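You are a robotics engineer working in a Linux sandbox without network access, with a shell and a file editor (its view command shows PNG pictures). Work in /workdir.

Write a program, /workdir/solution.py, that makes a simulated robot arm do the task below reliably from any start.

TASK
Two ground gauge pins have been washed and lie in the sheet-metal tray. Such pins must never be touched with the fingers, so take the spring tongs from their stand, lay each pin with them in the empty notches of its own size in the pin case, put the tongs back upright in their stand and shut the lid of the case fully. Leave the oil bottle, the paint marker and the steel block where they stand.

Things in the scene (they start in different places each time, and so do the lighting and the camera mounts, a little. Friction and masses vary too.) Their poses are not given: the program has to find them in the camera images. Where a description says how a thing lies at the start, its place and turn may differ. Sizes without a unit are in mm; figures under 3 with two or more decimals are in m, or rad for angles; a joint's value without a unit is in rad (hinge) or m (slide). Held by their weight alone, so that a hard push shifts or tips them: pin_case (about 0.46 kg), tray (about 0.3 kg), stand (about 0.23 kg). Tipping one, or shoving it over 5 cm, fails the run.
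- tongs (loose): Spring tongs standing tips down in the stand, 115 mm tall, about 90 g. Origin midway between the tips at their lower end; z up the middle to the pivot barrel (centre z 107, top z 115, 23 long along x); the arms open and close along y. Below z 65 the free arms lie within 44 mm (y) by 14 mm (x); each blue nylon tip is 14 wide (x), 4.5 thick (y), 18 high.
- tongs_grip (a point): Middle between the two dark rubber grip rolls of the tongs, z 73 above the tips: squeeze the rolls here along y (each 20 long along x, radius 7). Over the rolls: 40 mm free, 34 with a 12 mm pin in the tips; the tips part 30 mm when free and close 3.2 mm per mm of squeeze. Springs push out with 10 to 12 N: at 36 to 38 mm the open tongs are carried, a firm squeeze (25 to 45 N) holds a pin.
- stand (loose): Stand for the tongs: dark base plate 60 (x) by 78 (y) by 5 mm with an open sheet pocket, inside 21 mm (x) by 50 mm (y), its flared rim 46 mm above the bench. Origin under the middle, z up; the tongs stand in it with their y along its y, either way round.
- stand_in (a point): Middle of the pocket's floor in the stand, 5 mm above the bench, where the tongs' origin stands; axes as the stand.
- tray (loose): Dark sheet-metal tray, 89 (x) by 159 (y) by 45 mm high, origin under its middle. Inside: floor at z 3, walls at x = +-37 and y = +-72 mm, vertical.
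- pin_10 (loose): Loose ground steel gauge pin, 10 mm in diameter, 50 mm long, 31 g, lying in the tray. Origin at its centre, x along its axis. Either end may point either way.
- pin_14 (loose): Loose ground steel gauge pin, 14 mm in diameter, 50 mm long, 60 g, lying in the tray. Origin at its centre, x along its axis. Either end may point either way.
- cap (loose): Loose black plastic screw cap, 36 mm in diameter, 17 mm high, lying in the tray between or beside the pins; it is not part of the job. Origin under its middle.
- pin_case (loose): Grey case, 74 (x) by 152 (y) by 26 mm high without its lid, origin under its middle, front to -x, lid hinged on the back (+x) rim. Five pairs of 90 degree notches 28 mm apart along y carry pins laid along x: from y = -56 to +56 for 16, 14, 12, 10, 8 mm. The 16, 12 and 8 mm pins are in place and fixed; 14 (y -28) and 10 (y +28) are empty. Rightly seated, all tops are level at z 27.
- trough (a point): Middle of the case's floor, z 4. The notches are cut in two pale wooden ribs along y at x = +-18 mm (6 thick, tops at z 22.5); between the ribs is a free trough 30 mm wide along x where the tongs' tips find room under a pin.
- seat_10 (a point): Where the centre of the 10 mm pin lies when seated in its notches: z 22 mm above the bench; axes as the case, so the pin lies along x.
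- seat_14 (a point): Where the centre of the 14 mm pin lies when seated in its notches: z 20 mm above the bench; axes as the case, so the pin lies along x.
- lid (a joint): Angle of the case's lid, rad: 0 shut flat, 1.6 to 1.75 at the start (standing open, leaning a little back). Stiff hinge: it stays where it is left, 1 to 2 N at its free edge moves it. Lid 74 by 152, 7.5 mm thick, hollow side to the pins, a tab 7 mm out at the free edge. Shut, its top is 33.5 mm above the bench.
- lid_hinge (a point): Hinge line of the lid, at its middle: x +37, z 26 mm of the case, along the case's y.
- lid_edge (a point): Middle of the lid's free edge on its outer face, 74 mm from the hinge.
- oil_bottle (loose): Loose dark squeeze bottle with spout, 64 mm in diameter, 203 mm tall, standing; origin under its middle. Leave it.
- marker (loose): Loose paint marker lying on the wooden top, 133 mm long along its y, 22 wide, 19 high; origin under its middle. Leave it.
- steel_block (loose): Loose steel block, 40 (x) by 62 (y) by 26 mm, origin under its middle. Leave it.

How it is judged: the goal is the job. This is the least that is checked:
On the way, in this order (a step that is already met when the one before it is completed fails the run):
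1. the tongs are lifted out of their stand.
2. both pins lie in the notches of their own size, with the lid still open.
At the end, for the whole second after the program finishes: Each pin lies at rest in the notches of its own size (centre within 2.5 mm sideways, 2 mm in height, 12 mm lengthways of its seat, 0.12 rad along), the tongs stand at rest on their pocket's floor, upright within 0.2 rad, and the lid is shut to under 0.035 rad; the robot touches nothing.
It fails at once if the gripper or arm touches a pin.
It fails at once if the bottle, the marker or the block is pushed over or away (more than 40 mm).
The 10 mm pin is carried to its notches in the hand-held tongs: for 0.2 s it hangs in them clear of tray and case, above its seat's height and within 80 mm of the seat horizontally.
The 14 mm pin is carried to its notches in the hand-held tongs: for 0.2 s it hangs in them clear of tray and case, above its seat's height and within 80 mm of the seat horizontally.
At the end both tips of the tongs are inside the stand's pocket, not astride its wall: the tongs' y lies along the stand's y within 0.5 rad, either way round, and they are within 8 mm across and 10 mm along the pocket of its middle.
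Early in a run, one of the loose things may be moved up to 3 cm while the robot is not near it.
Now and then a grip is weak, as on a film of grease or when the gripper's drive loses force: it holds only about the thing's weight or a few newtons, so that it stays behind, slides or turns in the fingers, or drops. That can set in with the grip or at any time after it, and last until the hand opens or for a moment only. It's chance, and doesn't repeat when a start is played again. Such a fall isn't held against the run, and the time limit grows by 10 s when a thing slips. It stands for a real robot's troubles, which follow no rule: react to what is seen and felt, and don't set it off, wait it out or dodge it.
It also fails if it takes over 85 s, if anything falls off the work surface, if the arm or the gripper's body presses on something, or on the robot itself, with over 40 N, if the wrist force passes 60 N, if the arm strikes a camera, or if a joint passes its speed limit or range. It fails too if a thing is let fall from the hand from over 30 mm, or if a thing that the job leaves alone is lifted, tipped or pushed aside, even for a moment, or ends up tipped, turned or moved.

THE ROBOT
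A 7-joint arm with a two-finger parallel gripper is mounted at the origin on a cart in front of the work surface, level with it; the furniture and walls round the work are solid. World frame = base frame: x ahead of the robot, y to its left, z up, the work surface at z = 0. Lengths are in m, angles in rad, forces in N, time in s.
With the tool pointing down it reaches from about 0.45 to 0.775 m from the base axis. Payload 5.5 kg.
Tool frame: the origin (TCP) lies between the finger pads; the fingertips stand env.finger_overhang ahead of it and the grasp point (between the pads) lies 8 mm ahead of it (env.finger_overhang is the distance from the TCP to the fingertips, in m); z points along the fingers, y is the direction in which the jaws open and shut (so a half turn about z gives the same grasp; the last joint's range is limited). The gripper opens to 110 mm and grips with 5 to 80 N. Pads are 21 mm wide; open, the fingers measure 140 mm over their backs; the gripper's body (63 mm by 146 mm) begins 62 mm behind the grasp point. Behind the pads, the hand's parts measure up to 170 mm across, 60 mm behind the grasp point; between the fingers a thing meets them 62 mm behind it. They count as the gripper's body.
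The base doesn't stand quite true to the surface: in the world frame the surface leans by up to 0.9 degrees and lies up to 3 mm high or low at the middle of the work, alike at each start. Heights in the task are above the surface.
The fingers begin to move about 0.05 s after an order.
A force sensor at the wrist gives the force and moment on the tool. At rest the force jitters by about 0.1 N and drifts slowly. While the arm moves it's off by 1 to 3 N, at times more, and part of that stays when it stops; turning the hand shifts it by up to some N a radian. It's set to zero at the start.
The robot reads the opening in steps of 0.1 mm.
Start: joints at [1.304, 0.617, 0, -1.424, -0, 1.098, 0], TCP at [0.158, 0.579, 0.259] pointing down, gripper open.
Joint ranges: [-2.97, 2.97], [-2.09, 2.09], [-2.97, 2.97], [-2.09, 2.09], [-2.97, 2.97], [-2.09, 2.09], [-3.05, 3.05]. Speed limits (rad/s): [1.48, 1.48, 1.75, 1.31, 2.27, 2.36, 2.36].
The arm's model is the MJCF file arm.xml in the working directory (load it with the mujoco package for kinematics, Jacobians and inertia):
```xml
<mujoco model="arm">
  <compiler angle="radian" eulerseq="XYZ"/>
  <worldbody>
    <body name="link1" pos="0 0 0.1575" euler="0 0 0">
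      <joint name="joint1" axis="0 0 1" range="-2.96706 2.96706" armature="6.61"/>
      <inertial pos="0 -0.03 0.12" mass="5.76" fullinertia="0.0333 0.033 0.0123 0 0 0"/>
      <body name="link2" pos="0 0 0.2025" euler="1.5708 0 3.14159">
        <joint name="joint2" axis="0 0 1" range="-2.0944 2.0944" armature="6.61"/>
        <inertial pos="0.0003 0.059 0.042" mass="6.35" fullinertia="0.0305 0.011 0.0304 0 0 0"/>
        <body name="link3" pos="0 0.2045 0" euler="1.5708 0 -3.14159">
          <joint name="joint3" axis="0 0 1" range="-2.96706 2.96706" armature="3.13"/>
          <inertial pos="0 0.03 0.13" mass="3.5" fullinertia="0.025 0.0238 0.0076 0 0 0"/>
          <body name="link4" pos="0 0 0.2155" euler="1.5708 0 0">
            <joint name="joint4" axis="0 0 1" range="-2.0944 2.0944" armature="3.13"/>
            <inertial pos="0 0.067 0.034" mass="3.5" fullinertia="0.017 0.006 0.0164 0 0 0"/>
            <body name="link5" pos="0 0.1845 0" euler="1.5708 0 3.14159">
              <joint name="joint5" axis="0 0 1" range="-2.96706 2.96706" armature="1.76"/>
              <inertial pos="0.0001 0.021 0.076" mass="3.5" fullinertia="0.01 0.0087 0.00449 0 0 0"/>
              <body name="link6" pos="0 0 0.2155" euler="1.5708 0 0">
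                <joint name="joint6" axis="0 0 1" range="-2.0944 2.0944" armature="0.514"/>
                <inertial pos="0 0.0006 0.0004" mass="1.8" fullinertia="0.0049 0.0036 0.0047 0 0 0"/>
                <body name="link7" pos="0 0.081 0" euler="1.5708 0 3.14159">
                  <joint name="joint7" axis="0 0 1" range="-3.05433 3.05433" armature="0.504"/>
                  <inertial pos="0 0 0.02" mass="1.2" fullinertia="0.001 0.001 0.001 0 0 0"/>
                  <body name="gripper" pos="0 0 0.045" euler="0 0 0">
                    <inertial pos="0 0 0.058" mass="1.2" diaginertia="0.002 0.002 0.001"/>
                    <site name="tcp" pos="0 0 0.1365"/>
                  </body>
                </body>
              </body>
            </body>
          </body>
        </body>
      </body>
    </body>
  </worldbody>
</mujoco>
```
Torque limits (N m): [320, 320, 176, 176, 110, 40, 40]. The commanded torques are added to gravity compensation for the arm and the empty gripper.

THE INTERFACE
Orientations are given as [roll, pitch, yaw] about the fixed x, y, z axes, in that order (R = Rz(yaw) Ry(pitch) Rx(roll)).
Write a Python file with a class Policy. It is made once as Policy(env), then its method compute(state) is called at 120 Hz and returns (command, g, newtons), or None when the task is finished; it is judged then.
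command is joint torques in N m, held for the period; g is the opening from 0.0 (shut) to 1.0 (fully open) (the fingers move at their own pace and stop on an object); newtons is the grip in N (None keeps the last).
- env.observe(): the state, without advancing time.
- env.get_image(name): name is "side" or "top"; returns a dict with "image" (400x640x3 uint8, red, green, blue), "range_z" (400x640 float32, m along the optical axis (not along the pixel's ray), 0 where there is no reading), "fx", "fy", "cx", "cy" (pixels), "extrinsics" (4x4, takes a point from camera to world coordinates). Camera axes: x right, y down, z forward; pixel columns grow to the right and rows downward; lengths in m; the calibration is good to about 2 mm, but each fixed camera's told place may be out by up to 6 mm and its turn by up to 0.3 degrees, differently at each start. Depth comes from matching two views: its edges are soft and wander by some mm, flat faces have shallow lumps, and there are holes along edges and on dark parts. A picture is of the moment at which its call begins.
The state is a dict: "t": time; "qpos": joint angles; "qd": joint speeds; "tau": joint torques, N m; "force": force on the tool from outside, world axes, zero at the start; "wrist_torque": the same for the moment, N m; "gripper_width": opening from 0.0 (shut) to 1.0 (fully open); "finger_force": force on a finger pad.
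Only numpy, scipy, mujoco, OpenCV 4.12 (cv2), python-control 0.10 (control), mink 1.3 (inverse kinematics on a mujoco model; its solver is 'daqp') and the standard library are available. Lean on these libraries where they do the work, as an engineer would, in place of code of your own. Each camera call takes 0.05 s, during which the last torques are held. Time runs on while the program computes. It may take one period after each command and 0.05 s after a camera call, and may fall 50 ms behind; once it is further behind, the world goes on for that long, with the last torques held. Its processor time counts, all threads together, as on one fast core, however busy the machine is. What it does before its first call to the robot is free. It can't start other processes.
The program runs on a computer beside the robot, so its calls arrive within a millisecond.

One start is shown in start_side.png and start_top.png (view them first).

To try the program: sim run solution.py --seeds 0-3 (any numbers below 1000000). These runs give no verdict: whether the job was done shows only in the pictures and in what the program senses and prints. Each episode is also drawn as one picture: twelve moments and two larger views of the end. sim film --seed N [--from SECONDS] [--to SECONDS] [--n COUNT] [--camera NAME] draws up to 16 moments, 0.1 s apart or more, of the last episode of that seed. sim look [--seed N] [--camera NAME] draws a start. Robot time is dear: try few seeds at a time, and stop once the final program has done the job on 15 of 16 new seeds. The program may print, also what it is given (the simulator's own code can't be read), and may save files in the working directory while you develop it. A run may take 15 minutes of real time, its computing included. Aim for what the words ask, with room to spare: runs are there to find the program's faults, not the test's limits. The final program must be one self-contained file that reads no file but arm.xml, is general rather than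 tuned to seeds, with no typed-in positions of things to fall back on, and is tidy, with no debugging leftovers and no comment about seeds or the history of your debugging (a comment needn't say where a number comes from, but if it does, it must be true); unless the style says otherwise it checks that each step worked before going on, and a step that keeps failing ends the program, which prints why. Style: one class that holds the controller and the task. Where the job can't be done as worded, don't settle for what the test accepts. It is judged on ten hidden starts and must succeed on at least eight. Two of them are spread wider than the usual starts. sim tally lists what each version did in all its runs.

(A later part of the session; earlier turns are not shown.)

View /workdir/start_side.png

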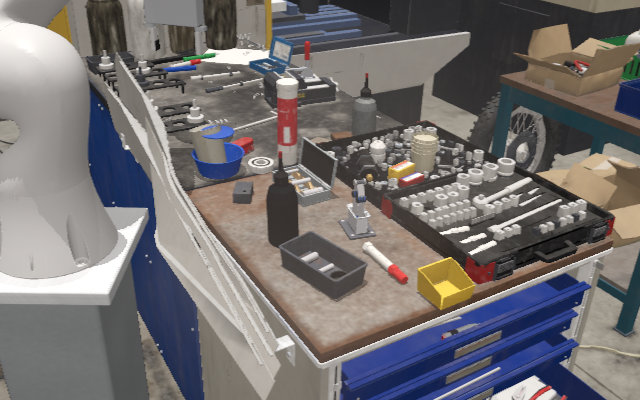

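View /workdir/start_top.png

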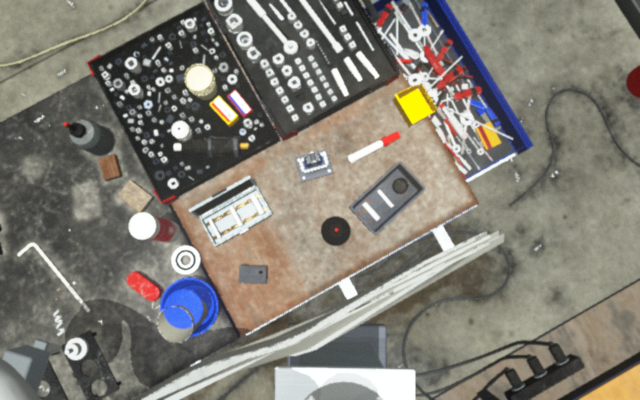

            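for image, points, normals in outlines:
                x, y, z = apply(np.linalg.inv(guess), points).T
                dx, dy, turn = trials.T[..., None]
                cos, sin = np.cos(turn), np.sin(turn)
                moved = np.dstack(np.broadcast_arrays(dx + x * cos - y * sin, dy + x * sin + y * cos, z))
                contrasts.append(self.contrast(image, self.project(view, apply(guess, moved)), normals))
            return np.hstack(contrasts).mean(1)

        (dx, dy, turn), quality = maximise(score, spans, 7)
        return guess @ pose((dx, dy, 0), turn), quality

    # ------------------------------------------------------------------ the scene

    def survey(self):
        """Fix the bench frame on the wooden top and find everything on it."""
        views = [self.picture("top") for _ in range(3)]
        depths = np.array([view["range_z"] for view in views])
        view = dict(views[-1], range_z=depths.sum(0) / np.maximum((depths > 0).sum(0), 1))
        cloud, white = self.cloud(view), view["colour"].min(-1)
        self.grey = float(np.median(view["warm"][(white > np.percentile(white, 90)) & (white < 235)]))
        near = (abs(cloud[..., 2]) < 0.02) & (abs(np.linalg.norm(cloud[..., :2], axis=-1) - 0.6) < 0.25)
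        wood = cv2.erode(np.uint8(near & (view["warm"] > self.grey + 0.035)), np.ones((5, 5)))
        _, labels, stats, _ = cv2.connectedComponentsWithStats(wood)
        wood = labels == 1 + stats[1:, cv2.CC_STAT_AREA].argmax()
        self.wood = float(np.median(view["warm"][wood]))

        points = cloud[wood][::5]
        slope_x, slope_y, height = least_squares(lambda p: points[:, :2] @ p[:2] + p[2] - points[:, 2],
                                                 np.zeros(3), loss="soft_l1", f_scale=3 * MM).x
        self.base = np.linalg.inv(pose((0, 0, height), roll=slope_y, pitch=-slope_x))
        view["pose"] = self.cameras["top"] = self.base @ view["pose"]
        view["cloud"] = apply(self.base, cloud)
        self.middle = points.mean(0) * [1, 1, 0]
        self.top = cv2.convexHull(np.float32(points[:, :2]))

        chart = self.chart(view)
        self.find_bottle(view, self.middle[:2], 0.4)
        if self.bottle is None:
            raise RuntimeError("the bottle is not to be seen")
        self.clutter = chart[..., 0].copy()
        for name in PLANS:
            if not self.find(name, view, chart):
                raise RuntimeError(f"the {name} is not to be seen")
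            paint(self.clutter, self.footprint(name, (1.35, 1.1, 1)), 0)
        paint(self.clutter, ring(50, 0)[:, :2] + self.bottle, 0)
        paint(self.clutter, apply(self.hand(), ring(100, 0)), 0)
        self.build_terrain()

    def footprint(self, name, scale=1):
        """Points on the bench under a thing and just round it."""
        return apply(self.things[name], box(*PLANS[name][0][:4], 0, 0, 30) * scale)

    def chart(self, view):
        """Map of the bench seen from above: height and woodness per cell."""
        cloud = self.cloud(view)
        good = (view["range_z"] > 0) & (abs(cloud[..., 2] - 0.11) < 0.14)
        index = np.ravel_multi_index(cells(cloud[good]), MAP_SHAPE)
        count, *sums = (np.bincount(index, weights, np.prod(MAP_SHAPE)).reshape(MAP_SHAPE)
                        for weights in (None, cloud[good, 2], self.woodness(view)[good]))
        chart = np.dstack([total / np.maximum(count, 1) for total in sums]).astype(np.float32)
        return np.where(count[..., None] > 0, chart, cv2.medianBlur(chart, 5))

    def find_bottle(self, view, expected, span):
        """The bottle is a tall dark disc with a small red tip on it."""
        height, eye = self.cloud(view)[..., 2], view["pose"][:3, 3]
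        disc = cv2.blur(np.float32((view["colour"].max(-1) < 90) & (height > 0.09) & (height < 0.23)), (21, 21))
        _, _, stats, centres = cv2.connectedComponentsWithStats(np.uint8(view["red"] > 40))
        tips = centres[(stats[:, cv2.CC_STAT_AREA] < 60) & (self.sample(disc, centres)[0] > 0.25)]
        rays = self.rays(view, tips) @ view["pose"][:3, :3].T
        places = (eye + rays * (BOTTLE_HEIGHTS[-1] - 5 * MM - eye[2]) / rays[:, 2:])[:, :2]
        distances = np.linalg.norm(places - expected, axis=1)
        if (distances < span).any():
            self.bottle = places[distances.argmin()]

    @staticmethod
    def match(name, chart, centre, span, yaws, stride):
        """The place and turn near a centre at which a thing's plan best matches the map, by least squares."""
        half = int(np.hypot(PLANS[name][0][0], PLANS[name][0][2]) * MM / CELL / stride) + 1
        reach, middle = round(span / CELL / stride), np.array(cells(centre))
        size, scale = 2 * (half + reach) + 1, np.float32([1 / 0.03, 1])
        window = np.dstack([cv2.getRectSubPix(layer, (size * stride,) * 2, middle[::-1].tolist())
                            for layer in cv2.split(chart)])
        window = np.minimum(cv2.resize(window, (size, size), interpolation=cv2.INTER_AREA) * scale, 3)
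        window = np.dstack([window, (window ** 2).sum(-1)])
        offsets = grid(*[np.arange(-half, half + 1) * stride * CELL / MM] * 2, [0])
        matches = []
        for yaw in yaws:
            x, y, _ = apply(pose(yaw=-yaw), offsets).T
            plan = np.zeros((len(x), 3), np.float32)
            for x0, x1, y0, y1, height, wood in PLANS[name]:
                plan[(x > x0) & (x < x1) & (y > y0) & (y < y1)] = (*scale * (height * MM, wood), 1)
            kernel = (plan * np.float32([-2, -2, 1])).reshape(2 * half + 1, -1, 3)
            least, _, at, _ = cv2.minMaxLoc(cv2.matchTemplate(window, kernel, cv2.TM_CCORR))
            matches.append(((least + (plan[:, :2] ** 2).sum()) / plan[:, 2].sum(), yaw, at))
        _, yaw, at = min(matches)
        return pose((*MAP_CORNER + (middle + (np.array(at[::-1]) - reach) * stride + 0.5) * CELL, 0), yaw)

    def parts(self, name, view):
        """The parts of a thing that stand out in colour, for `fit`."""
        wood = self.woodness(view)
        if name == "tray":
            return [(-wood, [np.vstack([box(-44.5, 44.5, -79.5, 79.5, 43, 45), box(-39, 39, -74, 74, 0, 0)])], [])]
        if name == "stand":
            pocket, tongs = box(-16, 16, -30, 30, 40, 46), box(-12, 12, -20, 20, 46, 115)
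            return [(-wood, [box(-30, 30, -39, 39, 0, 5)], [pocket, tongs])]
        lid, latch = box(33, 60, -80, 80, 0, 100), box(-46, -34, -18, 18, 0, 26)
        ribs = [box(x - 3, x + 3, y0, y1, 20, 20) for x in (-18, 18) for y0, y1 in ((-48, -6), (6, 52))]
        return [(-wood, [box(-37, 37, -76, 76, 0, 26)], [lid, latch]), (wood, ribs, [])]

    def find(self, name, view, chart):
        """Locate a thing in the map, near its last place if it has one, then fit its outline in the image."""
        found = self.things.get(name)
        if found is None:
            found = self.match(name, chart, self.middle, 0.4, np.arange(0, 2 * np.pi, 0.2), 2)
        found = self.match(name, chart, found[:3, 3], 0.044, heading(found) + np.linspace(-0.39, 0.39, 7), 1)
        parts = self.parts(name, view)
        found, _ = self.fit(view, found, parts, (8 * MM, 8 * MM, 0.15))
        found, quality = self.fit(view, found, parts, (2 * MM, 2 * MM, 0.04))
        if quality > 0.3:
            self.things[name] = found
        return quality > 0.3

    def hidden(self, points, q, margin=0.0):
        """Whether the arm at joint angles q hides any of the points from the top camera."""
        hand = self.hand(q)
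        shoulder, elbow, wrist = apply(self.base, self.data.xpos[[2, 4, 6]])
        body, fingers, tips = apply(hand, grid([0], [0], [0.1, 0, 0 if self.tongs is None else -ROLL_HEIGHT]))
        chain = np.c_[[shoulder, elbow, wrist, body, fingers, tips], [0.1, 0.1, 0.1, 0.08, 0.04, 0.025]]
        balls = np.vstack([np.linspace(a, b, 8) for a, b in itertools.pairwise(chain)])
        eye = self.cameras["top"][:3, 3]
        rays = (points - eye) / np.linalg.norm(points - eye, axis=1, keepdims=True)
        return (np.linalg.norm(np.cross((balls[:, :3] - eye)[:, None], rays), axis=-1) < balls[:, 3:] + margin).any()

    def step_aside(self, name, margin):
        """Swing the arm, by as little as will do, out of the top camera's view of a thing."""
        yield from self.pause()
        start, points, footprint, places = self.hand(), self.hand_points(), self.footprint(name), []
        for swing, rise in itertools.product(np.arange(-1.08, 1.1, 0.06), np.arange(0, 0.2, 0.03)):
            hand = raised(pose(yaw=swing) @ start, rise)
            places.append((abs(swing) + 3 * rise + 8 * self.overhang(hand[:3, 3]), swing, hand))
        for _, swing, hand in sorted(places, key=lambda place: place[0]):
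            if self.hidden(footprint, self.q_ref + swing * np.eye(7)[0], margin):
                continue
            q = self.solve(hand, self.q_ref) if self.clearance([hand], points)[0] > 22 * MM else None
            if q is not None and not self.hidden(footprint, q, margin):
                return (yield from self.travel(hand))
        raise RuntimeError(f"the arm cannot get out of the view of the {name}")

    def look(self, needed):
        """Update whatever the top camera sees, with the arm out of the way of the needed thing; returns the view."""
        for margin in (0.0, 0.02, 0.05):
            if self.hidden(self.footprint(needed), self.q_ref, margin):
                yield from self.step_aside(needed, margin)
            yield from self.pause()
            view = self.picture("top")
            chart = self.chart(view)
            if not self.hidden(ring(10, 200) + [*self.bottle, 0], self.q_ref):
                self.find_bottle(view, self.bottle, 0.045)
            names = [name for name in PLANS if not (name == "case" and self.lid_pushed)]
            seen = [name for name in names
                    if not self.hidden(self.footprint(name), self.q_ref) and self.find(name, view, chart)]
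            self.build_terrain()
            if needed in seen:
                return view
        raise RuntimeError(f"the {needed} is not to be seen")

    def like_pin(self, view, pin, size, alone):
        """Whether a bar lies low, is colourless, and is brighter than its sides and an end (both, if alone)."""
        def mean(feature, xs, ys):
            return self.probe(view, feature, pin, grid(xs, ys, [0]) * MM).mean()

        along = np.linspace(-20, 20, 9)
        sides = [mean("bright", along, [0]) - mean("bright", along, [side * (size / 2 + 3.5)]) for side in (-1, 1)]
        ends = [mean("bright", [20 * end], [-2, 2]) - mean("bright", [29 * end], [-2, 2]) for end in (-1, 1)]
        depth = np.median(self.probe(view, "range_z", pin, grid(along, [0], [0]) * MM))
        low = depth > apply(np.linalg.inv(view["pose"]), pin[:3, 3])[2] - 0.025
        colourless = mean("warm", along, [0]) < (self.grey + self.wood) / 2
        return low and colourless and min(sides) > 0.3 and (min(ends) if alone else max(ends)) > 0.25

    def find_pins(self, view, in_tray, count):
        """Pins in the tray, or else on the open bench, each as its fitted (pose, quality) by assumed size."""
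        area = raised(self.things["tray"], TRAY_FLOOR) if in_tray else pose(self.middle)
        step, margin = 1.5 * MM, 20
        xs, ys = (np.arange(-int(half / step) - margin, int(half / step) + margin + 1) * step
                  for half in ((0.032, 0.068) if in_tray else (0.3, 0.42)))
        flat = self.probe(view, "bright", area, grid(xs, ys, [6 * MM]).reshape(len(xs), len(ys), 3))
        offsets = grid(*[np.arange(-margin, margin + 1) * step / MM] * 2, [0])
        yaws, scores = np.arange(0, np.pi, np.pi / 24), []
        for yaw in yaws:
            x, y, _ = apply(pose(yaw=-yaw), offsets).T.reshape(3, 2 * margin + 1, -1)
            strips = [(abs(x) < 24) & (abs(y - at) < half) for at, half in ((0, 4), (10, 1.5), (-10, 1.5))]
            bar, left, right = (cv2.matchTemplate(flat, np.float32(s / s.sum()), cv2.TM_CCORR) for s in strips)
            scores.append((bar - (left + right) / 2 - 0.25 * abs(left - right)).ravel())
        turns, scores = yaws[np.argmax(scores, 0)], np.max(scores, 0)
        places = apply(area, grid(xs[margin:-margin], ys[margin:-margin], [0]))
        if not in_tray:
            free = paint(np.zeros_like(self.clutter), self.top[:, 0], 1)
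            for name, plan in PLANS.items():
                paint(free, apply(self.things[name], box(*plan[1][:4], 0, 0)), 0)
            scores *= free[cells(places)]
        pins = []
        for _ in range(8):
            best = scores.argmax()
            if scores[best] < 0.25 or len(pins) == count:
                break
            guess = pose(places[best], heading(area) + turns[best])
            fits = {size: self.fit(view, raised(guess, size / 2 * MM),
                                   [(view["bright"], [box(-25, 25, -size / 2, size / 2, 0, 0)], [])],
                                   (4 * MM, 3 * MM, 0.15)) for size in SEATS}
            size = max(fits, key=lambda size: fits[size][1])
            if fits[size][1] > 0.25 and self.like_pin(view, fits[size][0], size, not in_tray):
                pins.append(fits)
            x, y, _ = apply(np.linalg.inv(guess), places).T
            scores[(abs(x) < 35 * MM) & (abs(y) < 9 * MM)] = 0
        return pins

    def find_cap(self, view):
        """The middle of the cap's top: the disc in the tray that is darker than its surroundings all round."""
        places = grid(np.arange(-20, 21, 2), np.arange(-56, 57, 2), [18]) * MM
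        outer, inner = (self.probe(view, "bright", self.things["tray"], places[:, None] + ring(radius, 0))
                        for radius in (22, 15))
        return apply(self.things["tray"], places[np.sqrt(np.maximum(outer - inner, 0)).sum(1).argmax()])

    def seated(self, view, size):
        """Whether a pin of this size covers both of its notches, with bare rib on either side."""
        def warmth(ys, z):
            return self.probe(view, "warm", self.things["case"], grid([-18, 18], ys, [z]) * MM).reshape(2, -1)

        middle, radius = SEATS[size][1] / MM, size / 2
        steel = warmth([-2, 0, 2], 24).mean()
        covered = warmth(middle + np.array([2.5 - radius, 0, radius - 2.5]), 23).mean(1) - steel
        bare = warmth(middle + np.array([-radius - 4, radius + 4]), 21) - steel
        return covered.max() < 0.4 * bare.mean() and bare.min() > 0.3 * bare.mean() > 0.015

    def tongs_standing(self, view):
        """Whether the tongs stand out of the stand's pocket."""
        x, y, z = apply(np.linalg.inv(self.things["stand"]), self.cloud(view)).reshape(-1, 3).T
        return np.count_nonzero((abs(x) < 25 * MM) & (abs(y) < 30 * MM) & (abs(z - 0.1) < 0.03)) > 40

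    # ------------------------------------------------------------------ calibration

    def sight_hand(self, view):
        """A place on the hand in the base frame, as measured in the camera's frame, and the fit's quality."""
        hand, half = self.hand(self.state["qpos"]), self.width() / 2 / MM
        fingers = [box(-11, 11, side * (half + 3), side * (half + 15), self.finger_end, 62) for side in (1, -1)]
        cover = [np.vstack([ring(48, 138), ring(48, 260)]), box(-14, 14, -half - 30, half + 30, 52, 62),
                 box(-10.5, 10.5, -half - 2, half + 2, self.finger_end + 4, 52)]
        points, normals = self.outline(view, hand, [box(-24, 24, -72.5, 72.5, 63, 133.5), *fingers], cover)
        eye = apply(np.linalg.inv(hand), view["pose"][:3, 3])
        end_y = np.sign(eye[1]) * 72.5
        if abs(eye[1]) > 0.1:       # an end face shows, and with it creases inside the outline
            creases = self.outline(view, hand, [box(-24, 24, end_y, end_y, 63, 133.5)])
            points, normals = map(np.vstack, zip((points, normals), creases))
        pixels, features = self.project(view, points), np.dstack([view["colour"], 1000 * view["warm"]])

        def score(shifts):
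            steps = self.contrast(features, pixels + shifts[:, None], normals)
            return np.tanh(np.linalg.norm(steps, axis=-1) / 150).mean(1)

        shift, quality = maximise(score, (10, 10), 21)
        if abs(eye[1]) > abs(eye[0]):
            face = grid(np.arange(-12, 13, 4), [end_y], np.arange(80, 120, 4))
        else:
            face = grid([np.sign(eye[0]) * 24], [-58, -52, -46, 46, 52, 58], np.arange(84, 116, 4))
        face, middle, to_camera = apply(hand, face * MM), points.mean(0), np.linalg.inv(view["pose"])
        depths = self.sample(view["range_z"], self.project(view, face) + shift)
        farther = np.median(depths - apply(to_camera, face)[:, 2])
        seen = self.rays(view, self.project(view, middle) + shift) * (apply(to_camera, middle)[2] + farther)
        return apply(np.linalg.inv(self.base), middle), seen, quality if abs(farther) < 0.02 else 0.0

    def corrected(self, name, extra=lambda camera: []):
        """A camera's most likely pose in the base frame, given its told pose and its sightings of the hand."""
        places, seen, qualities = map(np.array, zip(*self.sightings[name]))

        def moved(p):
            return self.told[name] @ pose(p[:3], *p[3:])

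        def residuals(p):
            errors = (apply(np.linalg.inv(moved(p)), places) - seen) * (qualities[:, None] / 0.5) ** 2
            across = errors[:, :2] - seen[:, :2] / seen[:, 2:] * errors[:, 2:]
            return np.r_[across.ravel() / (0.7 * MM), errors[:, 2] / (4 * MM),
                         p[:3] / (3.5 * MM), p[3:] / 0.003, extra(moved(p))]

        return moved(least_squares(residuals, np.zeros(6), x_scale=MM).x)

    def tie(self, place, height, doubt):
        """Tie bench and cameras to the robot, given the height in the base frame of one place on the bench."""
        local = apply(np.linalg.inv(self.cameras["top"]), place)
        top = self.corrected("top", lambda camera: (apply(camera, local)[2] - height) / doubt)
        self.base = self.cameras["top"] @ np.linalg.inv(top)
        self.cameras["side"] = self.base @ self.corrected("side")

    def calibrate(self):
        """Show the tilted hand to both cameras at either end of the work."""
        self.opening = 40 * MM
        bearings = [bearing(self.things[name]) for name in ("case", "tray")]
        for yaw in (*bearings, np.mean(bearings)):
            yield from self.travel(pose(yaw=yaw) @ pose((0.66, 0, 0.26), pitch=-0.63))
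            for name, found in self.sightings.items():
                yield from self.pause()
                sighting = self.sight_hand(self.picture(name))
                if sighting[2] > 0.25:
                    found.append(sighting)
            if len(self.sightings["top"]) >= 2 and self.sightings["side"]:
                return self.tie(self.middle, 0.0, 2 * MM)
        raise RuntimeError("the cameras do not find the hand")

    def level(self):
        """Touch bare wood near the stand with the shut fingers, to learn the bench's true height."""
        self.opening = 0.0
        chart = self.chart((yield from self.look("stand")))
        bare = cv2.distanceTransform(np.uint8((chart[..., 1] > 0.45) & (chart[..., 0] < 0.012)), cv2.DIST_L2, 3) * CELL
        stand, options = self.things["stand"][:2, 3], []
        for place in stand + grid(*[np.arange(-0.3, 0.31, 0.02)] * 2):
            if bare[cells(place)] > 30 * MM:
                hand = pose((*place, -self.finger_end * MM), np.arctan2(place[1], place[0]))
                options.append((np.linalg.norm(place - stand), [hand, raised(hand, 0.03)]))
        hand, over = self.choose(options, self.hand_points(JAWS_CLEAR, fingers=False))
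        yield from self.travel(over)
        height = yield from self.lower(hand, 7 * MM)
        if height is None or height > 8 * MM:
            raise RuntimeError("the bench is not where it should be")
        place = hand[:3, 3] * [1, 1, 0]
        self.tie(place, apply(np.linalg.inv(self.base), place)[2] + height, 0.2 * MM)
        self.levelled = True
        yield from self.move(over)

    # ------------------------------------------------------------------ the tongs

    def grip_lost(self):
        return self.state["finger_force"] < 0.2 and self.width() < self.opening + 0.5 * MM

    def grip_weak(self):
        """Whether the tongs' springs have pushed the jaws open."""
        return self.state["finger_force"] < 10 and self.width() > max(self.opening, 36 * MM) + 1.2 * MM

    def pin_lost(self):
        return abs(tip_gap(self.width() + SQUEEZE_GIVE) - self.pin[0] * MM) > 3.8 * MM

    def grip_fault(self):
        """What the jaws show to be wrong with the hold on the tongs or on a pin, if anything."""
        if self.tongs is not None and self.grip_lost():
            return "the tongs have slipped from the hand"
        if self.pin and self.pin_lost():
            return "the tongs have lost their hold on the pin"
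        if self.tongs is not None and self.grip_weak() and not self.grip_suspect:
            return "the grip has gone weak"
        return None

    def sight_tips(self):
        """Equations (Jacobian, pixel shift) for the blue tips' displacement in the hand; None if they are unseen."""
        yield from self.pause()
        view, hand = self.picture("side"), self.hand(self.state["qpos"])
        tongs, eye = hand @ self.tongs, view["pose"][:3, 3]
        if self.bottle_distance(np.linspace(tongs[:3, 3], eye, 300)).min() < 15 * MM:
            return None
        half = (self.pin[0] if self.pin else np.clip(tip_gap(self.width()) / MM, 0, 30)) / 2
        near = np.sign(apply(np.linalg.inv(tongs), eye)[1])
        tips = [box(-7, 7, side * half, side * (half + 4.5), 0, top) for side, top in ((near, 9), (-near, 18))]
        cover = [box(-6, 6, near * (half + 2), near * (half + 8), 10, 60)]
        if self.pin:
            cover.append(apply(self.pin[1], box(-25, 25, *[-0.7 * half, 0.7 * half] * 2)))
        points, normals = self.outline(view, tongs, tips, cover)
        pixels, blue = self.project(view, points), np.clip(view["blue"], 0, 50) / 50

        def score(shifts):
            edges = self.contrast(blue, pixels + shifts[:, None], normals).mean(1)
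            return edges - 0.002 * np.linalg.norm(shifts, axis=1)

        shift, quality = maximise(score, (16, 16), 33)
        middle = points.mean(0)
        jacobian = (self.project(view, middle + MM * hand[:3, :3].T) - self.project(view, middle)).T / MM
        return (jacobian, shift) if quality > 0.2 else None

    def tongs_shifted(self, pixels=2.2):
        """Check by camera that the tongs sit in the hand as believed; if not, measure them anew from two sides."""
        sightings, start = [(yield from self.sight_tips())], self.hand()
        if sightings[0] is None or np.linalg.norm(sightings[0][1]) < pixels:
            return False
        for turn in (0.9, -0.9):
            turning = [pose(start[:3, 3], yaw) @ pose(-start[:3, 3]) @ start for yaw in np.linspace(0, turn, 4)]
            if self.clearance(turning, self.hand_points()).min() > 8 * MM and self.reachable(turning[-1]):
                yield from self.move(turning[-1])
                sightings.append((yield from self.sight_tips()))
                yield from self.move(start)
                break
        jacobians, shifts = zip(*filter(None, sightings))
        prior = np.diag(0.5 / (np.array([8, 3, 10]) * MM))
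        offset = np.linalg.lstsq(np.vstack([*jacobians, prior]), np.r_[np.ravel(shifts), 0, 0, 0])[0]
        # Nothing pulls the rolls sideways on the pads, so a sideways offset of the tips is a turn about the rolls.
        rolls, origin = apply(self.tongs, [0, 0, ROLL_HEIGHT]) + [0, 0, offset[2]], self.tongs[:3, 3] + offset
        turn = Rotation.align_vectors(rolls - origin, self.tongs[:3, 2])[0]
        self.tongs[:3, :3], self.tongs[:3, 3] = turn.as_matrix() @ self.tongs[:3, :3], origin
        self.report(f"the tongs have shifted in the hand by {(offset / MM).round(1)} mm")
        return True

    def take_tongs(self):
        """Grasp the tongs by their rolls, leaning the hand if it needs room, and lift them out of the stand."""
        self.opening = JAWS_CLEAR
        if not self.tongs_standing((yield from self.look("stand"))):
            raise RuntimeError("the tongs are not in their stand")
        standing, options = raised(self.facing(self.things["stand"]), POCKET_FLOOR), []
        for pitch in (0, 0.15, -0.15, 0.3, -0.3, 0.45, -0.45):
            hand = standing @ pose((0, 0, ROLL_HEIGHT), pitch=pitch) @ pose((0, 0, -ROLL_DEPTH))
            options.append((abs(pitch), [hand, raised(hand, 75 * MM)]))

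        def serves_seats(hand):
            holds = [np.linalg.inv(hand) @ standing @ pose((0, 0, 6 * MM), pitch=pitch) for pitch in PICK_PITCHES]
            return all(any(self.can_seat(size, held) for held in holds) for size in self.missing)

        self.build_terrain(tongs=False)
        hand, over = self.choose(options, self.hand_points(JAWS_CLEAR, fingers=False), serves_seats)
        self.build_terrain()
        yield from self.travel(over)
        yield from self.move(hand, speed=0.15, limit=5.0)
        yield from self.jaws(43 * MM, 0.1)
        yield from self.jaws(roll_width(CARRY_GAP), 0.5)
        self.tongs, self.grip_suspect = np.linalg.inv(hand) @ standing, False
        self.build_terrain()
        yield from self.move(raised(hand, 62 * MM), speed=0.12)
        yield from self.tongs_shifted()
        if apply(self.tongs, [0, 0, ROLL_HEIGHT])[2] < ROLL_DEPTH - 6 * MM:
            self.grip_suspect = True
            raise RuntimeError("the tongs slid down as they were lifted")
        self.report("the tongs are in hand")

    def return_tongs(self):
        """Stand the tongs on their pocket's floor and let go; in a doubtful grip they are carried squeezed shut."""
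        yield from self.jaws(JAWS_SQUEEZE if self.grip_suspect else roll_width(CARRY_GAP), 0.1)
        yield from self.look("stand")
        standing = raised(self.facing(self.things["stand"]), POCKET_FLOOR)
        yield from self.travel(self.holding(raised(standing, 62 * MM)))
        if (yield from self.tongs_shifted()):
            yield from self.move(self.holding(raised(standing, 62 * MM)))
        height = yield from self.lower(self.holding(standing))
        if height is not None and height > 20 * MM:
            raise RuntimeError("the tongs did not go into their pocket")
        yield from self.move(raised(self.hand(), 0.6 * MM))
        self.tongs = None
        yield from self.jaws(43 * MM, 0.4)
        yield from self.jaws(JAWS_CLEAR, 0.1)
        yield from self.move(raised(self.hand(), 75 * MM))
        self.build_terrain()
        self.report("the tongs are back in their stand")

    # ------------------------------------------------------------------ the pins

    def count_pins(self):
        view = yield from self.look("case")
        self.missing = {size for size in SEATS if not self.seated(view, size)}

    def next_pin(self):
        """Size and pose of a pin still to be laid, the larger first, and points on what lies near it."""
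        view = yield from self.look("tray")
        pins, near = self.find_pins(view, True, len(self.missing)), [np.zeros((0, 3))]
        if pins:
            walls = box(-37, 37, -72, 72, 3, 45, 4)
            walls = walls[(abs(walls[:, :2]) > np.array([36, 71]) * MM).any(1)]
            near += [apply(self.things["tray"], walls), self.find_cap(view) + np.vstack([ring(18, 2), ring(18, -15)])]
        else:
            pins = self.find_pins(view, False, 1) or self.find_pins((yield from self.look("case")), False, 1)
        if not pins:
            raise RuntimeError("a pin is neither in its notches nor to be seen in the tray or on the bench")
        fits, *others = sorted(pins, key=lambda fits: fits[10][1] - fits[14][1])
        near += [apply(other[10][0], box(-25, 25, -5, 5, 0, 0, 4)) for other in others]
        size = 14 if others else max(self.missing, key=lambda size: fits[size][1])
        return size, self.facing(fits[size][0]), np.vstack(near)

    def plan_pick(self, size, pin, near, gap):
        """Hand poses that set the tongs' tips on the floor astride a pin, and above that."""
        tips = box(-7, 7, -gap / 2 / MM - 4.5, gap / 2 / MM + 4.5, 0, 0)

        def crowding(tongs):
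            outside = abs(apply(np.linalg.inv(tongs), near)[:, :2]) - [7 * MM, gap / 2 + 7 * MM]
            return 0.1 * (4 - outside.max(1).min(initial=4 * MM) / MM)

        options = []
        for roll, pitch in itertools.product(PICK_ROLLS, PICK_PITCHES):
            leaning = pin @ pose(roll=roll, pitch=pitch)
            sink = (apply(leaning, tips)[:, 2].min() - pin[2, 3] + size / 2 * MM) / leaning[2, 2]
            if sink + 7 * MM * abs(pitch) < 2 * MM:     # the tips would not reach past the pin's middle
                continue
            shifts = [(0.01 * abs(x) + 0.08 * abs(y), pose(pin[:3, :2] @ [x, y] * MM) @ leaning @ pose((0, 0, -sink)))
                      for x, y in grid([0, 3, -3], [0, 1.5, -1.5])]
            cost, tongs = min(((cost + crowding(tongs), tongs) for cost, tongs in shifts), key=lambda shift: shift[0])
            hand = self.holding(tongs)
            options.append((cost + 1.5 * abs(roll) + abs(pitch), [hand, raised(hand, 68 * MM)]))
        return self.choose(options, self.hand_points(tongs=False),
                           lambda hand: self.can_seat(size, np.linalg.inv(hand) @ pin))

    def pick(self, size, pin, near):
        """Take a pin up with the tongs; the jaws' width then tells its true size."""
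        gap = (size + (8, 6, 10)[len(self.failures) % 3]) * MM
        yield from self.jaws(roll_width(gap), 0.1)
        yield from self.pause()
        hand, over = self.plan_pick(size, pin, near, gap)
        yield from self.travel(over)
        height = None if (yield from self.tongs_shifted()) else (yield from self.lower(hand))
        if height is None:
            self.grip_suspect = True
            raise RuntimeError("the tongs slide in the hand")
        if height > 4.5 * MM:
            raise RuntimeError("the tongs met something above the floor")
        yield from self.move(raised(self.hand(), 0.7 * MM))
        yield from self.jaws(roll_width(size * MM) - 1 * MM, 0.35)
        yield from self.jaws(JAWS_SQUEEZE, 0.2)
        felt = tip_gap(self.width() + SQUEEZE_GIVE) / MM
        if abs(felt - 12) > 4.5:
            raise RuntimeError("the tongs did not close on the pin")
        held = np.linalg.inv(self.hand() @ self.tongs) @ raised(pin, height)
        held[1, 3] = 0          # the closing tips have centred it
        self.pin = (min(SEATS, key=lambda size: abs(size - felt)), held)
        yield from self.move(over, speed=0.2)

    def seat_options(self, size, held):
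        """Ways to seat a pin held at the given pose in the hand, leaning about its axis: at the seat and above."""
        seat, options = self.facing(self.things["case"] @ pose(SEATS[size])), []
        for roll in np.arange(-0.48, 0.5, 0.06):
            hand = seat @ pose(roll=roll) @ np.linalg.inv(held)
            lean = abs((np.linalg.inv(seat) @ hand)[1, 2])
            if lean < 0.28:
                options.append((lean, [hand, raised(hand, 40 * MM)]))
        return sorted(options, key=lambda option: option[0])

    def can_seat(self, size, held):
        points = self.hand_points(roll_width(CARRY_GAP), tongs=False)
        return any(self.clearance(hands, points).min() > 6 * MM and all(map(self.reachable, hands))
                   for _, hands in self.seat_options(size, held))

    def plan_place(self):
        size, held = self.pin
        return self.choose(self.seat_options(size, self.tongs @ held), self.hand_points(tongs=False))

    def place(self):
        """Lower the held pin until its notches are felt, and draw the opened tongs off it."""
        yield from self.look("case")
        hand, over = self.plan_place()
        yield from self.travel(over)
        if (yield from self.tongs_shifted()):
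            self.grip_suspect = True
            hand, over = self.plan_place()
            yield from self.move(over)
        height = yield from self.lower(hand)
        if height is not None and height > 7.5 * MM:
            raise RuntimeError("the pin met something above its notches")
        yield from self.move(raised(self.hand(), 0.5 * MM))
        size, self.pin = self.pin[0], None
        yield from self.jaws(roll_width((size + 8) * MM), 0.4)
        self.missing.discard(size)
        yield from self.move(self.holding(self.hand() @ self.tongs @ pose((0, 0, 20 * MM))), over, speed=0.2)
        self.report(f"the {size} mm pin is laid")

    # ------------------------------------------------------------------ the lid

    def lid_sweep(self, along, attitude):
        """Hand poses that push the lid shut; the fingertips slide towards the hinge, which holds the case down."""
        tips, hands = apply(attitude, self.fingertips), []
        for angle in np.linspace(1.9, 0.12, 13):
            outward, normal = np.array([[-np.cos(angle), 0, np.sin(angle)], [np.sin(angle), 0, np.cos(angle)]])
            radius = np.interp(angle, (0, 0.8, 1.6), (48 * MM, 52 * MM, 66 * MM))
            standoff = LID_THICKNESS - ((tips - tips.mean(0)) @ normal).min()
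            hands.append(pose(HINGE + [0, along, 0] + radius * outward + standoff * normal - tips.mean(0)) @ attitude)
        return self.things["case"] @ np.array(hands)

    def shut_lid(self):
        """Sweep the lid down from behind and press it home; the fingertips' height then tells that it is shut."""
        self.opening = 0.0
        yield from self.pause()
        options, leans = [], ((0, 0), (0, 0.25), (0.3, 0), (-0.3, 0))
        for along, yaw, (roll, pitch) in itertools.product((0, 25, -25, 50, -50), (0, 0.8, -0.8, 1.57, -1.57), leans):
            hands = self.lid_sweep(along * MM, pose(roll=roll, pitch=pitch) @ pose(yaw=yaw))
            cost = 0.004 * abs(along) + 0.1 * abs(yaw) + 0.6 * (abs(roll) + pitch)
            options.append((cost, [raised(hands[0], 45 * MM), *hands]))
        self.build_terrain(lid=False)
        over, *hands = self.choose(options, self.hand_points(0.0, fingers=False))
        self.build_terrain()
        yield from self.travel(over)
        yield from self.move(hands[0], speed=0.15, limit=5.0)
        self.lid_pushed = True
        times = np.linspace(0, 3.0, 36)
        sweep = CubicSpline(np.linspace(0, 1, len(hands)), hands)((1 - np.cos(np.pi * times / times[-1])) / 2)
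        jammed = yield from self.follow(times, self.trace(sweep), 15.0)
        pressed = not jammed and (yield from self.feel(12 * MM, 7.0))
        height = apply(self.hand(), self.fingertips)[:, 2].min()
        yield from self.move(raised(self.hand(), 0.08))
        if not pressed or height > HINGE[2] + LID_THICKNESS + 2 * MM:
            raise RuntimeError("the lid did not go down fully")
        self.report(f"the lid is shut, its top felt at {height / MM:.1f} mm")

    # ------------------------------------------------------------------ the job

    def recover(self):
        """After a failed step: take stock of what is in the hand and in the case, clear of the bench."""
        yield from self.wait(0.2)
        if self.pin and self.pin_lost():
            self.pin = None
        if self.tongs is not None and self.grip_lost():
            self.tongs = None
            yield from self.jaws(JAWS_CLEAR, 0.1)
        elif self.tongs is not None and not self.pin:
            self.grip_suspect |= bool(self.grip_weak())
            if self.hand()[2, 3] < 0.11:
                yield from self.jaws(roll_width(CARRY_GAP), 0.2)
        yield from self.move(raised(self.hand(), max(0, 0.15 - self.hand()[2, 3])), speed=0.15)
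        self.build_terrain()
        if self.tongs is not None:
            yield from self.tongs_shifted(1.5)
        if self.tongs is not None and self.grip_suspect and not self.pin:
            yield from self.return_tongs()
        if self.levelled and not self.pin and not self.lid_pushed:
            yield from self.count_pins()

    def work(self):
        """Do whatever is left of the job."""
        if not self.levelled:
            yield from self.level()
        while self.missing:
            if self.tongs is not None and self.grip_suspect and not self.pin:
                yield from self.return_tongs()
            if self.tongs is None:
                yield from self.take_tongs()
            if not self.pin:
                yield from self.pick(*(yield from self.next_pin()))
            yield from self.place()
            if not self.missing:
                yield from self.count_pins()
        if self.tongs is not None:
            yield from self.return_tongs()
        if not self.tongs_standing((yield from self.look("stand"))):
            raise RuntimeError("the tongs are not in their stand")
        yield from self.shut_lid()

    def run(self):
        yield from self.pause()
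        self.survey()
        yield from self.calibrate()
        while True:
            try:
                if self.failures:
                    yield from self.recover()
                yield from self.work()
                return self.report("the job is done")
            except RuntimeError as error:
                self.failures.append(str(error))
                if self.failures.count(str(error)) >= TRIES:
                    raise
                self.report(f"{error}; trying again")
E
awk 'length>120{print FILENAME": "FNR}' solution.py
python - <<'E'
import sys; sys.path.insert(0,'dev')
from ed import *
e=Ed('dev/dry.py')
e.between('    def sight_hand','    def seated','''    def sight_hand(s,v):
        p=apply(np.linalg.inv(s.base),s.hand()[:3,3]); return p,apply(np.linalg.inv(v['extrinsics']),p),.5
    def tongs_shifted(s,px=0): yield; return False
    def choose(s,options,points,usable=lambda h:True):
        r=super().choose(options,points,usable); c=[c for c,h in options if h is r][0]
        s.report(f'{sys._getframe(1).f_code.co_name[-5:]}* {c:.2f} {s.clearance(r,points).min()*1000:.0f}'); return r
''')
e.between('    def pick(','    def follow','''    def pick(s,size,pin,near): s.size=size; yield from super().pick(size,pin,near)
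    def find_pins(s,v,t,n):
        pins=super().find_pins(v,t,2); assert len(pins)==2
        return pins if n==2 else [max(pins,key=lambda f:f[10][1]-f[14][1])]
''')
e.rep("('pick','place','stand (','lid (',","('*',")
e.rep("raised(s.hand(),-.004 if l<3 else -.005)","raised(s.hand(),-d/2)")
e.save()
E
export OMP_NUM_THREADS=1; python dev/dry.py | cut -c1-250
```

```text
0 cpu 8.8 max 3.6 hi 0.09 oh 0.01 |   3.6 level* 0.06 29 |  7.6 tongs* 0.00 79 | 12.7 _pick* 0.00 15 | 17.0 place* 0.00 38 | 20.7 _pick* 0.00 15 | 25.4 place* 0.00 42 | 36.7 t_lid* 0.00 67 | 42.9 the job is done
1 cpu 8.3 max 3.0 hi 0.15 oh 0.00 |   3.6 level* 0.06 29 |  8.0 tongs* 0.00 57 | 13.4 _pick* 0.00 15 | 18.2 place* 0.00 38 | 22.6 _pick* 0.00 15 | 27.9 place* 0.00 42 | 40.6 t_lid* 0.00 55 | 46.6 the job is done
2 cpu 8.6 max 2.5 hi 0.15 oh 0.03 |   3.7 level* 0.08 30 |  7.6 tongs* 0.00 79 | 13.1 _pick* 0.00 15 | 17.6 place* 0.00 38 | 21.8 _pick* 0.00 15 | 26.8 place* 0.00 42 | 37.9 t_lid* 0.00 31 | 43.8 the job is done
3 cpu 8.7 max 2.9 hi 0.15 oh 0.01 |   3.7 level* 0.09 33 |  7.7 tongs* 0.15 15 | 12.9 _pick* 0.12 15 | 17.4 place* 0.00 39 | 21.5 _pick* 0.12 15 | 26.6 place* 0.00 43 | 37.0 t_lid* 0.10 60 | 42.7 the job is done
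4 cpu 7.7 max 2.5 hi 0.16 oh 0.01 |   3.5 level* 0.06 29 |  7.3 tongs* 0.00 29 | 12.7 _pick* 0.00 15 | 17.1 place* 0.00 38 | 20.7 _pick* 0.00 15 | 25.2 place* 0.00 42 | 36.4 t_lid* 0.00 56 | 41.8 the job is done
5 cpu 11.3 max 3.5 hi 0.15 oh 0.02 |   4.1 level* 0.06 29 |  8.0 tongs* 0.00 79 | 13.3 _pick* 0.00 15 | 17.8 place* 0.00 24 | 22.0 _pick* 0.00 15 | 27.2 place* 0.00 42 | 39.2 t_lid* 0.00 24 | 45.1 the job is done
6 cpu 8.6 max 2.6 hi 0.15 oh 0.03 |   3.7 level* 0.06 29 |  8.0 tongs* 0.00 21 | 14.3 _pick* 0.00 15 | 20.0 place* 0.12 32 | 24.5 _pick* 0.00 15 | 29.3 place* 0.06 39 | 40.8 t_lid* 0.36 17 | 46.5 the job is done
7 cpu 7.6 max 2.5 hi 0.09 oh 0.00 |   3.9 level* 0.08 18 |  7.6 tongs* 0.00 50 | 13.4 _pick* 0.00 15 | 17.8 place* 0.00 38 | 21.6 _pick* 0.00 15 | 26.2 place* 0.00 42 | 37.9 t_lid* 0.00 76 | 44.2 the job is done
8 cpu 8.3 max 2.4 hi 0.15 oh 0.03 |   3.8 level* 0.06 29 |  7.6 tongs* 0.00 79 | 12.8 _pick* 0.00 15 | 17.4 place* 0.18 18 | 22.0 _pick* 0.00 15 | 27.2 place* 0.00 42 | 38.6 t_lid* 0.18 45 | 44.5 the job is done
9 cpu 11.7 max 3.5 hi 0.15 oh 0.06 |   3.9 level* 0.06 33 |  8.0 tongs* 0.00 57 | 13.1 _pick* 0.00 15 | 17.5 place* 0.00 38 | 22.2 _pick* 0.00 15 | 27.5 place* 0.00 42 | 39.1 t_lid* 0.10 35 | 45.2 the job is done
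10 cpu 8.1 max 2.9 hi 0.09 oh 0.01 |   4.3 level* 0.06 29 |  8.0 tongs* 0.00 78 | 13.3 _pick* 0.00 15 | 13.3 SLOW 1.6 | 18.1 place* 0.00 38 | 18.1 SLOW 1.5 | 23.0 _pick* 0.00 15 | 28.3 place* 0.00 42 | 40.2 t_lid* 0.00 57 | 46.5 the job is done
11 cpu 7.8 max 2.5 hi 0.16 oh 0.01 |   3.6 level* 0.06 29 |  7.6 tongs* 0.00 54 | 13.1 _pick* 0.21 12 | 17.8 place* 0.02 39 | 22.1 _pick* 0.00 15 | 27.1 place* 0.00 42 | 39.4 t_lid* 0.00 59 | 45.5 the job is done
12 cpu 8.0 max 2.9 hi 0.12 oh 0.00 |   3.8 level* 0.07 29 |  3.8 SLOW 1.4 |  8.1 tongs* 0.00 48 | 14.4 _pick* 0.40 15 | 19.4 place* 0.00 38 | 23.3 _pick* 0.00 15 | 27.9 place* 0.00 42 | 39.5 t_lid* 0.00 71 | 45.6 the job is done
13 cpu 8.0 max 2.6 hi 0.08 oh 0.01 |   4.2 level* 0.06 18 |  8.5 tongs* 0.00 79 | 13.8 _pick* 0.00 15 | 18.4 place* 0.00 38 | 22.3 _pick* 0.00 15 | 26.9 place* 0.00 42 | 38.7 t_lid* 0.00 56 | 44.9 the job is done
14 cpu 8.3 max 3.1 hi 0.09 oh 0.01 |   3.7 level* 0.06 29 |  7.7 tongs* 0.00 42 | 12.9 _pick* 0.00 15 | 17.3 place* 0.00 38 | 21.3 _pick* 0.00 15 | 25.8 place* 0.00 42 | 36.9 t_lid* 0.00 57 | 43.1 the job is done
15 cpu 8.0 max 3.0 hi 0.08 oh 0.05 |   4.2 level* 0.08 18 |  8.3 tongs* 0.00 74 | 13.6 _pick* 0.00 15 | 18.0 place* 0.00 24 | 21.7 _pick* 0.36 15 | 26.3 place* 0.00 42 | 37.8 t_lid* 0.00 37 | 43.9 the job is done
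16 cpu 7.0 max 2.3 hi 0.10 oh 0.02 |   3.8 level* 0.07 29 |  7.7 tongs* 0.00 79 | 12.8 _pick* 0.00 15 | 17.3 place* 0.00 38 | 21.2 _pick* 0.00 15 | 25.8 place* 0.00 42 | 37.4 t_lid* 0.00 57 | 43.6 the job is done
17 cpu 6.6 max 2.4 hi 0.14 oh 0.00 |   4.3 level* 0.10 29 |  7.6 tongs* 0.00 79 | 13.5 _pick* 0.00 15 | 17.8 place* 0.00 38 | 22.5 _pick* 0.00 15 | 27.2 place* 0.00 41 | 37.9 t_lid* 0.00 52 | 43.9 the job is done
18 cpu 7.9 max 3.0 hi 0.07 oh 0.01 |   4.2 level* 0.08 18 |  8.5 tongs* 0.00 35 | 13.9 _pick* 0.00 15 | 18.7 place* 0.00 38 | 22.6 _pick* 0.00 15 | 27.1 place* 0.00 42 | 37.6 t_lid* 0.00 55 | 43.7 the job is done
19 cpu 8.0 max 2.4 hi 0.09 oh 0.08 |   3.9 level* 0.06 29 |  7.8 tongs* 0.00 71 | 12.3 _pick* 0.00 15 | 16.5 place* 0.00 38 | 20.5 _pick* 0.00 15 | 25.5 place* 0.00 42 | 37.2 t_lid* 0.00 72 | 43.4 the job is done
20 cpu 9.8 max 3.1 hi 0.15 oh 0.05 |   3.7 level* 0.07 29 |  7.4 tongs* 0.00 29 | 11.9 _pick* 0.00 15 | 16.2 place* 0.00 38 | 20.7 _pick* 0.00 15 | 26.1 place* 0.00 42 | 37.6 t_lid* 0.00 60 | 43.1 the job is done
21 cpu 10.7 max 3.5 hi 0.11 oh 0.02 |   3.8 level* 0.06 25 |  7.8 tongs* 0.00 52 | 12.2 _pick* 0.00 15 | 16.6 place* 0.00 38 | 20.5 _pick* 0.00 15 | 25.3 place* 0.00 42 | 36.1 t_lid* 0.15 30 | 41.4 the job is done
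22 cpu 9.4 max 2.5 hi 0.16 oh 0.01 |   3.4 level* 0.09 33 |  7.7 tongs* 0.00 79 | 12.2 _pick* 0.00 15 | 16.4 place* 0.00 38 | 20.9 _pick* 0.00 15 | 20.9 SLOW 1.4 | 26.8 place* 0.00 42 | 40.4 t_lid* 0.00 38 | 45.8 the job is done
23 cpu 7.3 max 2.5 hi 0.15 oh 0.01 |   3.7 level* 0.07 29 |  3.7 SLOW 1.7 |  8.4 tongs* 0.00 71 | 13.6 _pick* 0.00 15 | 18.1 place* 0.00 38 | 22.6 _pick* 0.00 15 | 27.6 place* 0.00 42 | 40.0 t_lid* 0.00 46 | 46.1 the job is done
24 cpu 7.6 max 2.6 hi 0.15 oh 0.06 |   3.5 level* 0.06 33 |  7.7 tongs* 0.00 79 | 12.8 _pick* 0.00 15 | 17.2 place* 0.00 27 | 21.5 _pick* 0.00 15 | 26.5 place* 0.00 42 | 37.5 t_lid* 0.00 39 | 42.7 the job is done
25 cpu 7.3 max 2.2 hi 0.15 oh 0.00 |   3.6 level* 0.09 26 |  3.6 SLOW 1.5 |  8.1 tongs* 0.00 79 | 13.2 _pick* 0.00 15 | 17.7 place* 0.00 38 | 22.1 _pick* 0.00 15 | 27.0 place* 0.00 42 | 39.2 t_lid* 0.00 64 | 45.0 the job is done
26 cpu 7.6 max 2.4 hi 0.25 oh 0.02 |   3.6 level* 0.11 26 |  7.3 tongs* 0.00 79 | 11.7 _pick* 0.12 14 | 16.5 place* 0.18 24 | 20.7 _pick* 0.00 15 | 26.0 place* 0.00 42 | 39.4 t_lid* 0.00 56 | 44.9 the job is done
27 cpu 8.5 max 2.9 hi 0.09 oh 0.02 |   3.7 level* 0.06 18 |  7.7 tongs* 0.00 79 | 13.0 _pick* 0.00 15 | 17.4 place* 0.00 38 | 21.3 _pick* 0.00 15 | 25.8 place* 0.00 42 | 37.0 t_lid* 0.00 57 | 43.3 the job is done
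28 cpu 8.0 max 2.7 hi 0.16 oh 0.02 |   3.5 level* 0.11 18 |  3.5 SLOW 2.3 |  8.8 tongs* 0.00 29 | 14.3 _pick* 0.11 14 | 18.8 place* 0.01 38 | 23.1 _pick* 0.00 15 | 28.2 place* 0.00 42 | 40.3 t_lid* 0.00 67 | 46.4 the job is done
29 cpu 7.8 max 2.8 hi 0.09 oh 0.00 |   3.5 level* 0.06 29 |  7.7 tongs* 0.00 79 | 12.1 _pick* 0.37 15 | 16.6 place* 0.00 38 | 20.4 _pick* 0.00 15 | 25.0 place* 0.00 42 | 35.7 t_lid* 0.00 60 | 41.6 the job is done
30 cpu 7.4 max 2.6 hi 0.09 oh 0.02 |   3.9 level* 0.07 18 |  7.6 tongs* 0.15 76 | 13.2 _pick* 0.00 13 | 17.5 place* 0.00 32 | 21.4 _pick* 0.00 13 | 26.1 place* 0.00 36 | 37.6 t_lid* 0.00 67 | 43.9 the job is done
31 cpu 7.8 max 2.9 hi 0.09 oh 0.01 |   4.3 level* 0.06 29 |  8.0 tongs* 0.00 79 | 13.2 _pick* 0.00 15 | 17.7 place* 0.00 38 | 21.7 _pick* 0.00 15 | 26.4 place* 0.00 42 | 37.7 t_lid* 0.00 59 | 44.2 the job is done
32 cpu 8.7 max 2.7 hi 0.15 oh 0.03 |   4.3 level* 0.08 29 |  4.3 SLOW 1.4 |  8.4 tongs* 0.00 23 | 14.6 _pick* 0.00 15 | 20.1 place* 0.00 38 | 24.2 _pick* 0.00 15 | 28.6 place* 0.00 42 | 39.0 t_lid* 0.00 27 | 44.9 the job is done
33 cpu 8.3 max 2.4 hi 0.15 oh 0.02 |   4.0 level* 0.11 29 |  7.7 tongs* 0.00 79 | 13.0 _pick* 0.00 15 | 18.1 place* 0.00 38 | 22.9 _pick* 0.00 15 | 28.4 place* 0.00 42 | 39.3 t_lid* 0.00 28 | 44.7 the job is done
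34 cpu 7.8 max 2.4 hi 0.16 oh 0.02 |   3.7 level* 0.08 18 |  7.8 tongs* 0.00 55 | 13.3 _pick* 0.00 15 | 17.8 place* 0.00 38 | 21.6 _pick* 0.00 15 | 25.9 place* 0.00 42 | 36.0 t_lid* 0.00 40 | 42.1 the job is done
35 cpu 7.5 max 2.3 hi 0.09 oh 0.04 |   4.3 level* 0.08 18 |  7.9 tongs* 0.00 79 | 13.6 _pick* 0.00 15 | 17.8 place* 0.00 38 | 21.7 _pick* 0.00 15 | 26.9 place* 0.00 42 | 38.4 t_lid* 0.00 24 | 45.0 the job is done
36 cpu 8.0 max 2.4 hi 0.09 oh 0.00 |   3.8 level* 0.07 29 |  7.8 tongs* 0.00 79 | 13.2 _pick* 0.00 15 | 17.8 place* 0.00 38 | 21.5 _pick* 0.00 15 | 26.1 place* 0.00 42 | 37.5 t_lid* 0.00 58 | 43.8 the job is done
37 cpu 6.3 max 2.4 hi 0.16 oh 0.00 |   3.7 level* 0.06 29 |  7.5 tongs* 0.00 79 | 12.9 _pick* 0.00 15 | 17.6 place* 0.00 38 | 21.3 _pick* 0.00 15 | 26.0 place* 0.00 42 | 37.2 t_lid* 0.00 62 | 43.4 the job is done
38 cpu 7.2 max 2.1 hi 0.15 oh 0.04 |   4.6 level* 0.11 18 |  7.9 tongs* 0.00 79 | 15.0 _pick* 0.00 15 | 20.6 place* 0.00 38 | 24.9 _pick* 0.00 15 | 30.3 place* 0.00 42 | 41.5 t_lid* 0.15 31 | 47.6 the job is done
39 cpu 7.1 max 2.6 hi 0.16 oh 0.00 |   3.8 level* 0.07 31 |  8.0 tongs* 0.00 17 | 13.5 _pick* 0.00 15 | 18.0 place* 0.00 38 | 22.3 _pick* 0.00 15 | 27.3 place* 0.00 42 | 39.4 t_lid* 0.00 73 | 45.4 the job is done
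40 cpu 6.4 max 2.1 hi 0.15 oh 0.01 |   3.8 level* 0.06 33 |  7.7 tongs* 0.00 29 | 12.2 _pick* 0.00 15 | 17.5 place* 0.00 38 | 21.2 _pick* 0.00 15 | 25.9 place* 0.00 42 | 36.5 t_lid* 0.00 26 | 41.9 the job is done
41 cpu 5.1 max 1.9 hi 0.09 oh 0.00 |   3.5 level* 0.07 33 |  7.2 tongs* 0.00 28 | 12.3 _pick* 0.00 15 | 17.1 place* 0.00 38 | 20.7 _pick* 0.00 15 | 25.2 place* 0.00 42 | 35.6 t_lid* 0.00 38 | 40.9 the job is done
42 cpu 6.8 max 2.5 hi 0.08 oh 0.00 |   3.7 level* 0.06 29 |  7.4 tongs* 0.00 73 | 12.6 _pick* 0.10 15 | 16.9 place* 0.00 38 | 20.7 _pick* 0.00 15 | 25.3 place* 0.00 42 | 37.0 t_lid* 0.00 73 | 43.2 the job is done
43 cpu 5.6 max 2.1 hi 0.15 oh 0.00 |   3.8 level* 0.10 20 |  3.8 SLOW 1.5 |  8.3 tongs* 0.00 79 | 12.8 _pick* 0.00 15 | 17.6 place* 0.00 38 | 22.1 _pick* 0.00 15 | 27.0 place* 0.00 15 | 38.1 t_lid* 0.00 27 | 43.7 the job is done
44 cpu 5.5 max 1.9 hi 0.15 oh 0.03 |   3.8 level* 0.08 29 |  3.8 SLOW 2.2 |  9.6 tongs* 0.00 79 | 15.3 _pick* 0.00 15 | 19.8 place* 0.00 28 | 24.1 _pick* 0.00 15 | 29.2 place* 0.00 42 | 41.0 t_lid* 0.08 49 | 47.4 the job is done
45 cpu 6.2 max 2.3 hi 0.10 oh 0.00 |   3.6 level* 0.07 29 |  8.1 tongs* 0.00 43 | 13.8 _pick* 0.00 15 | 18.3 place* 0.00 38 | 22.1 _pick* 0.00 15 | 26.9 place* 0.00 42 | 38.4 t_lid* 0.00 54 | 44.7 the job is done
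46 cpu 5.3 max 2.1 hi 0.10 oh 0.01 |   3.8 level* 0.06 29 |  7.7 tongs* 0.00 35 | 12.9 _pick* 0.03 15 | 17.5 place* 0.00 38 | 21.5 _pick* 0.00 15 | 26.2 place* 0.00 42 | 37.9 t_lid* 0.00 57 | 44.1 the job is done
47 cpu 5.6 max 1.9 hi 0.19 oh 0.01 |   3.6 level* 0.06 15 |  7.4 tongs* 0.00 79 | 12.5 _pick* 0.00 15 | 17.1 place* 0.00 20 | 21.4 _pick* 0.00 15 | 27.2 place* 0.00 42 | 39.9 t_lid* 0.00 34 | 45.4 the job is done
```

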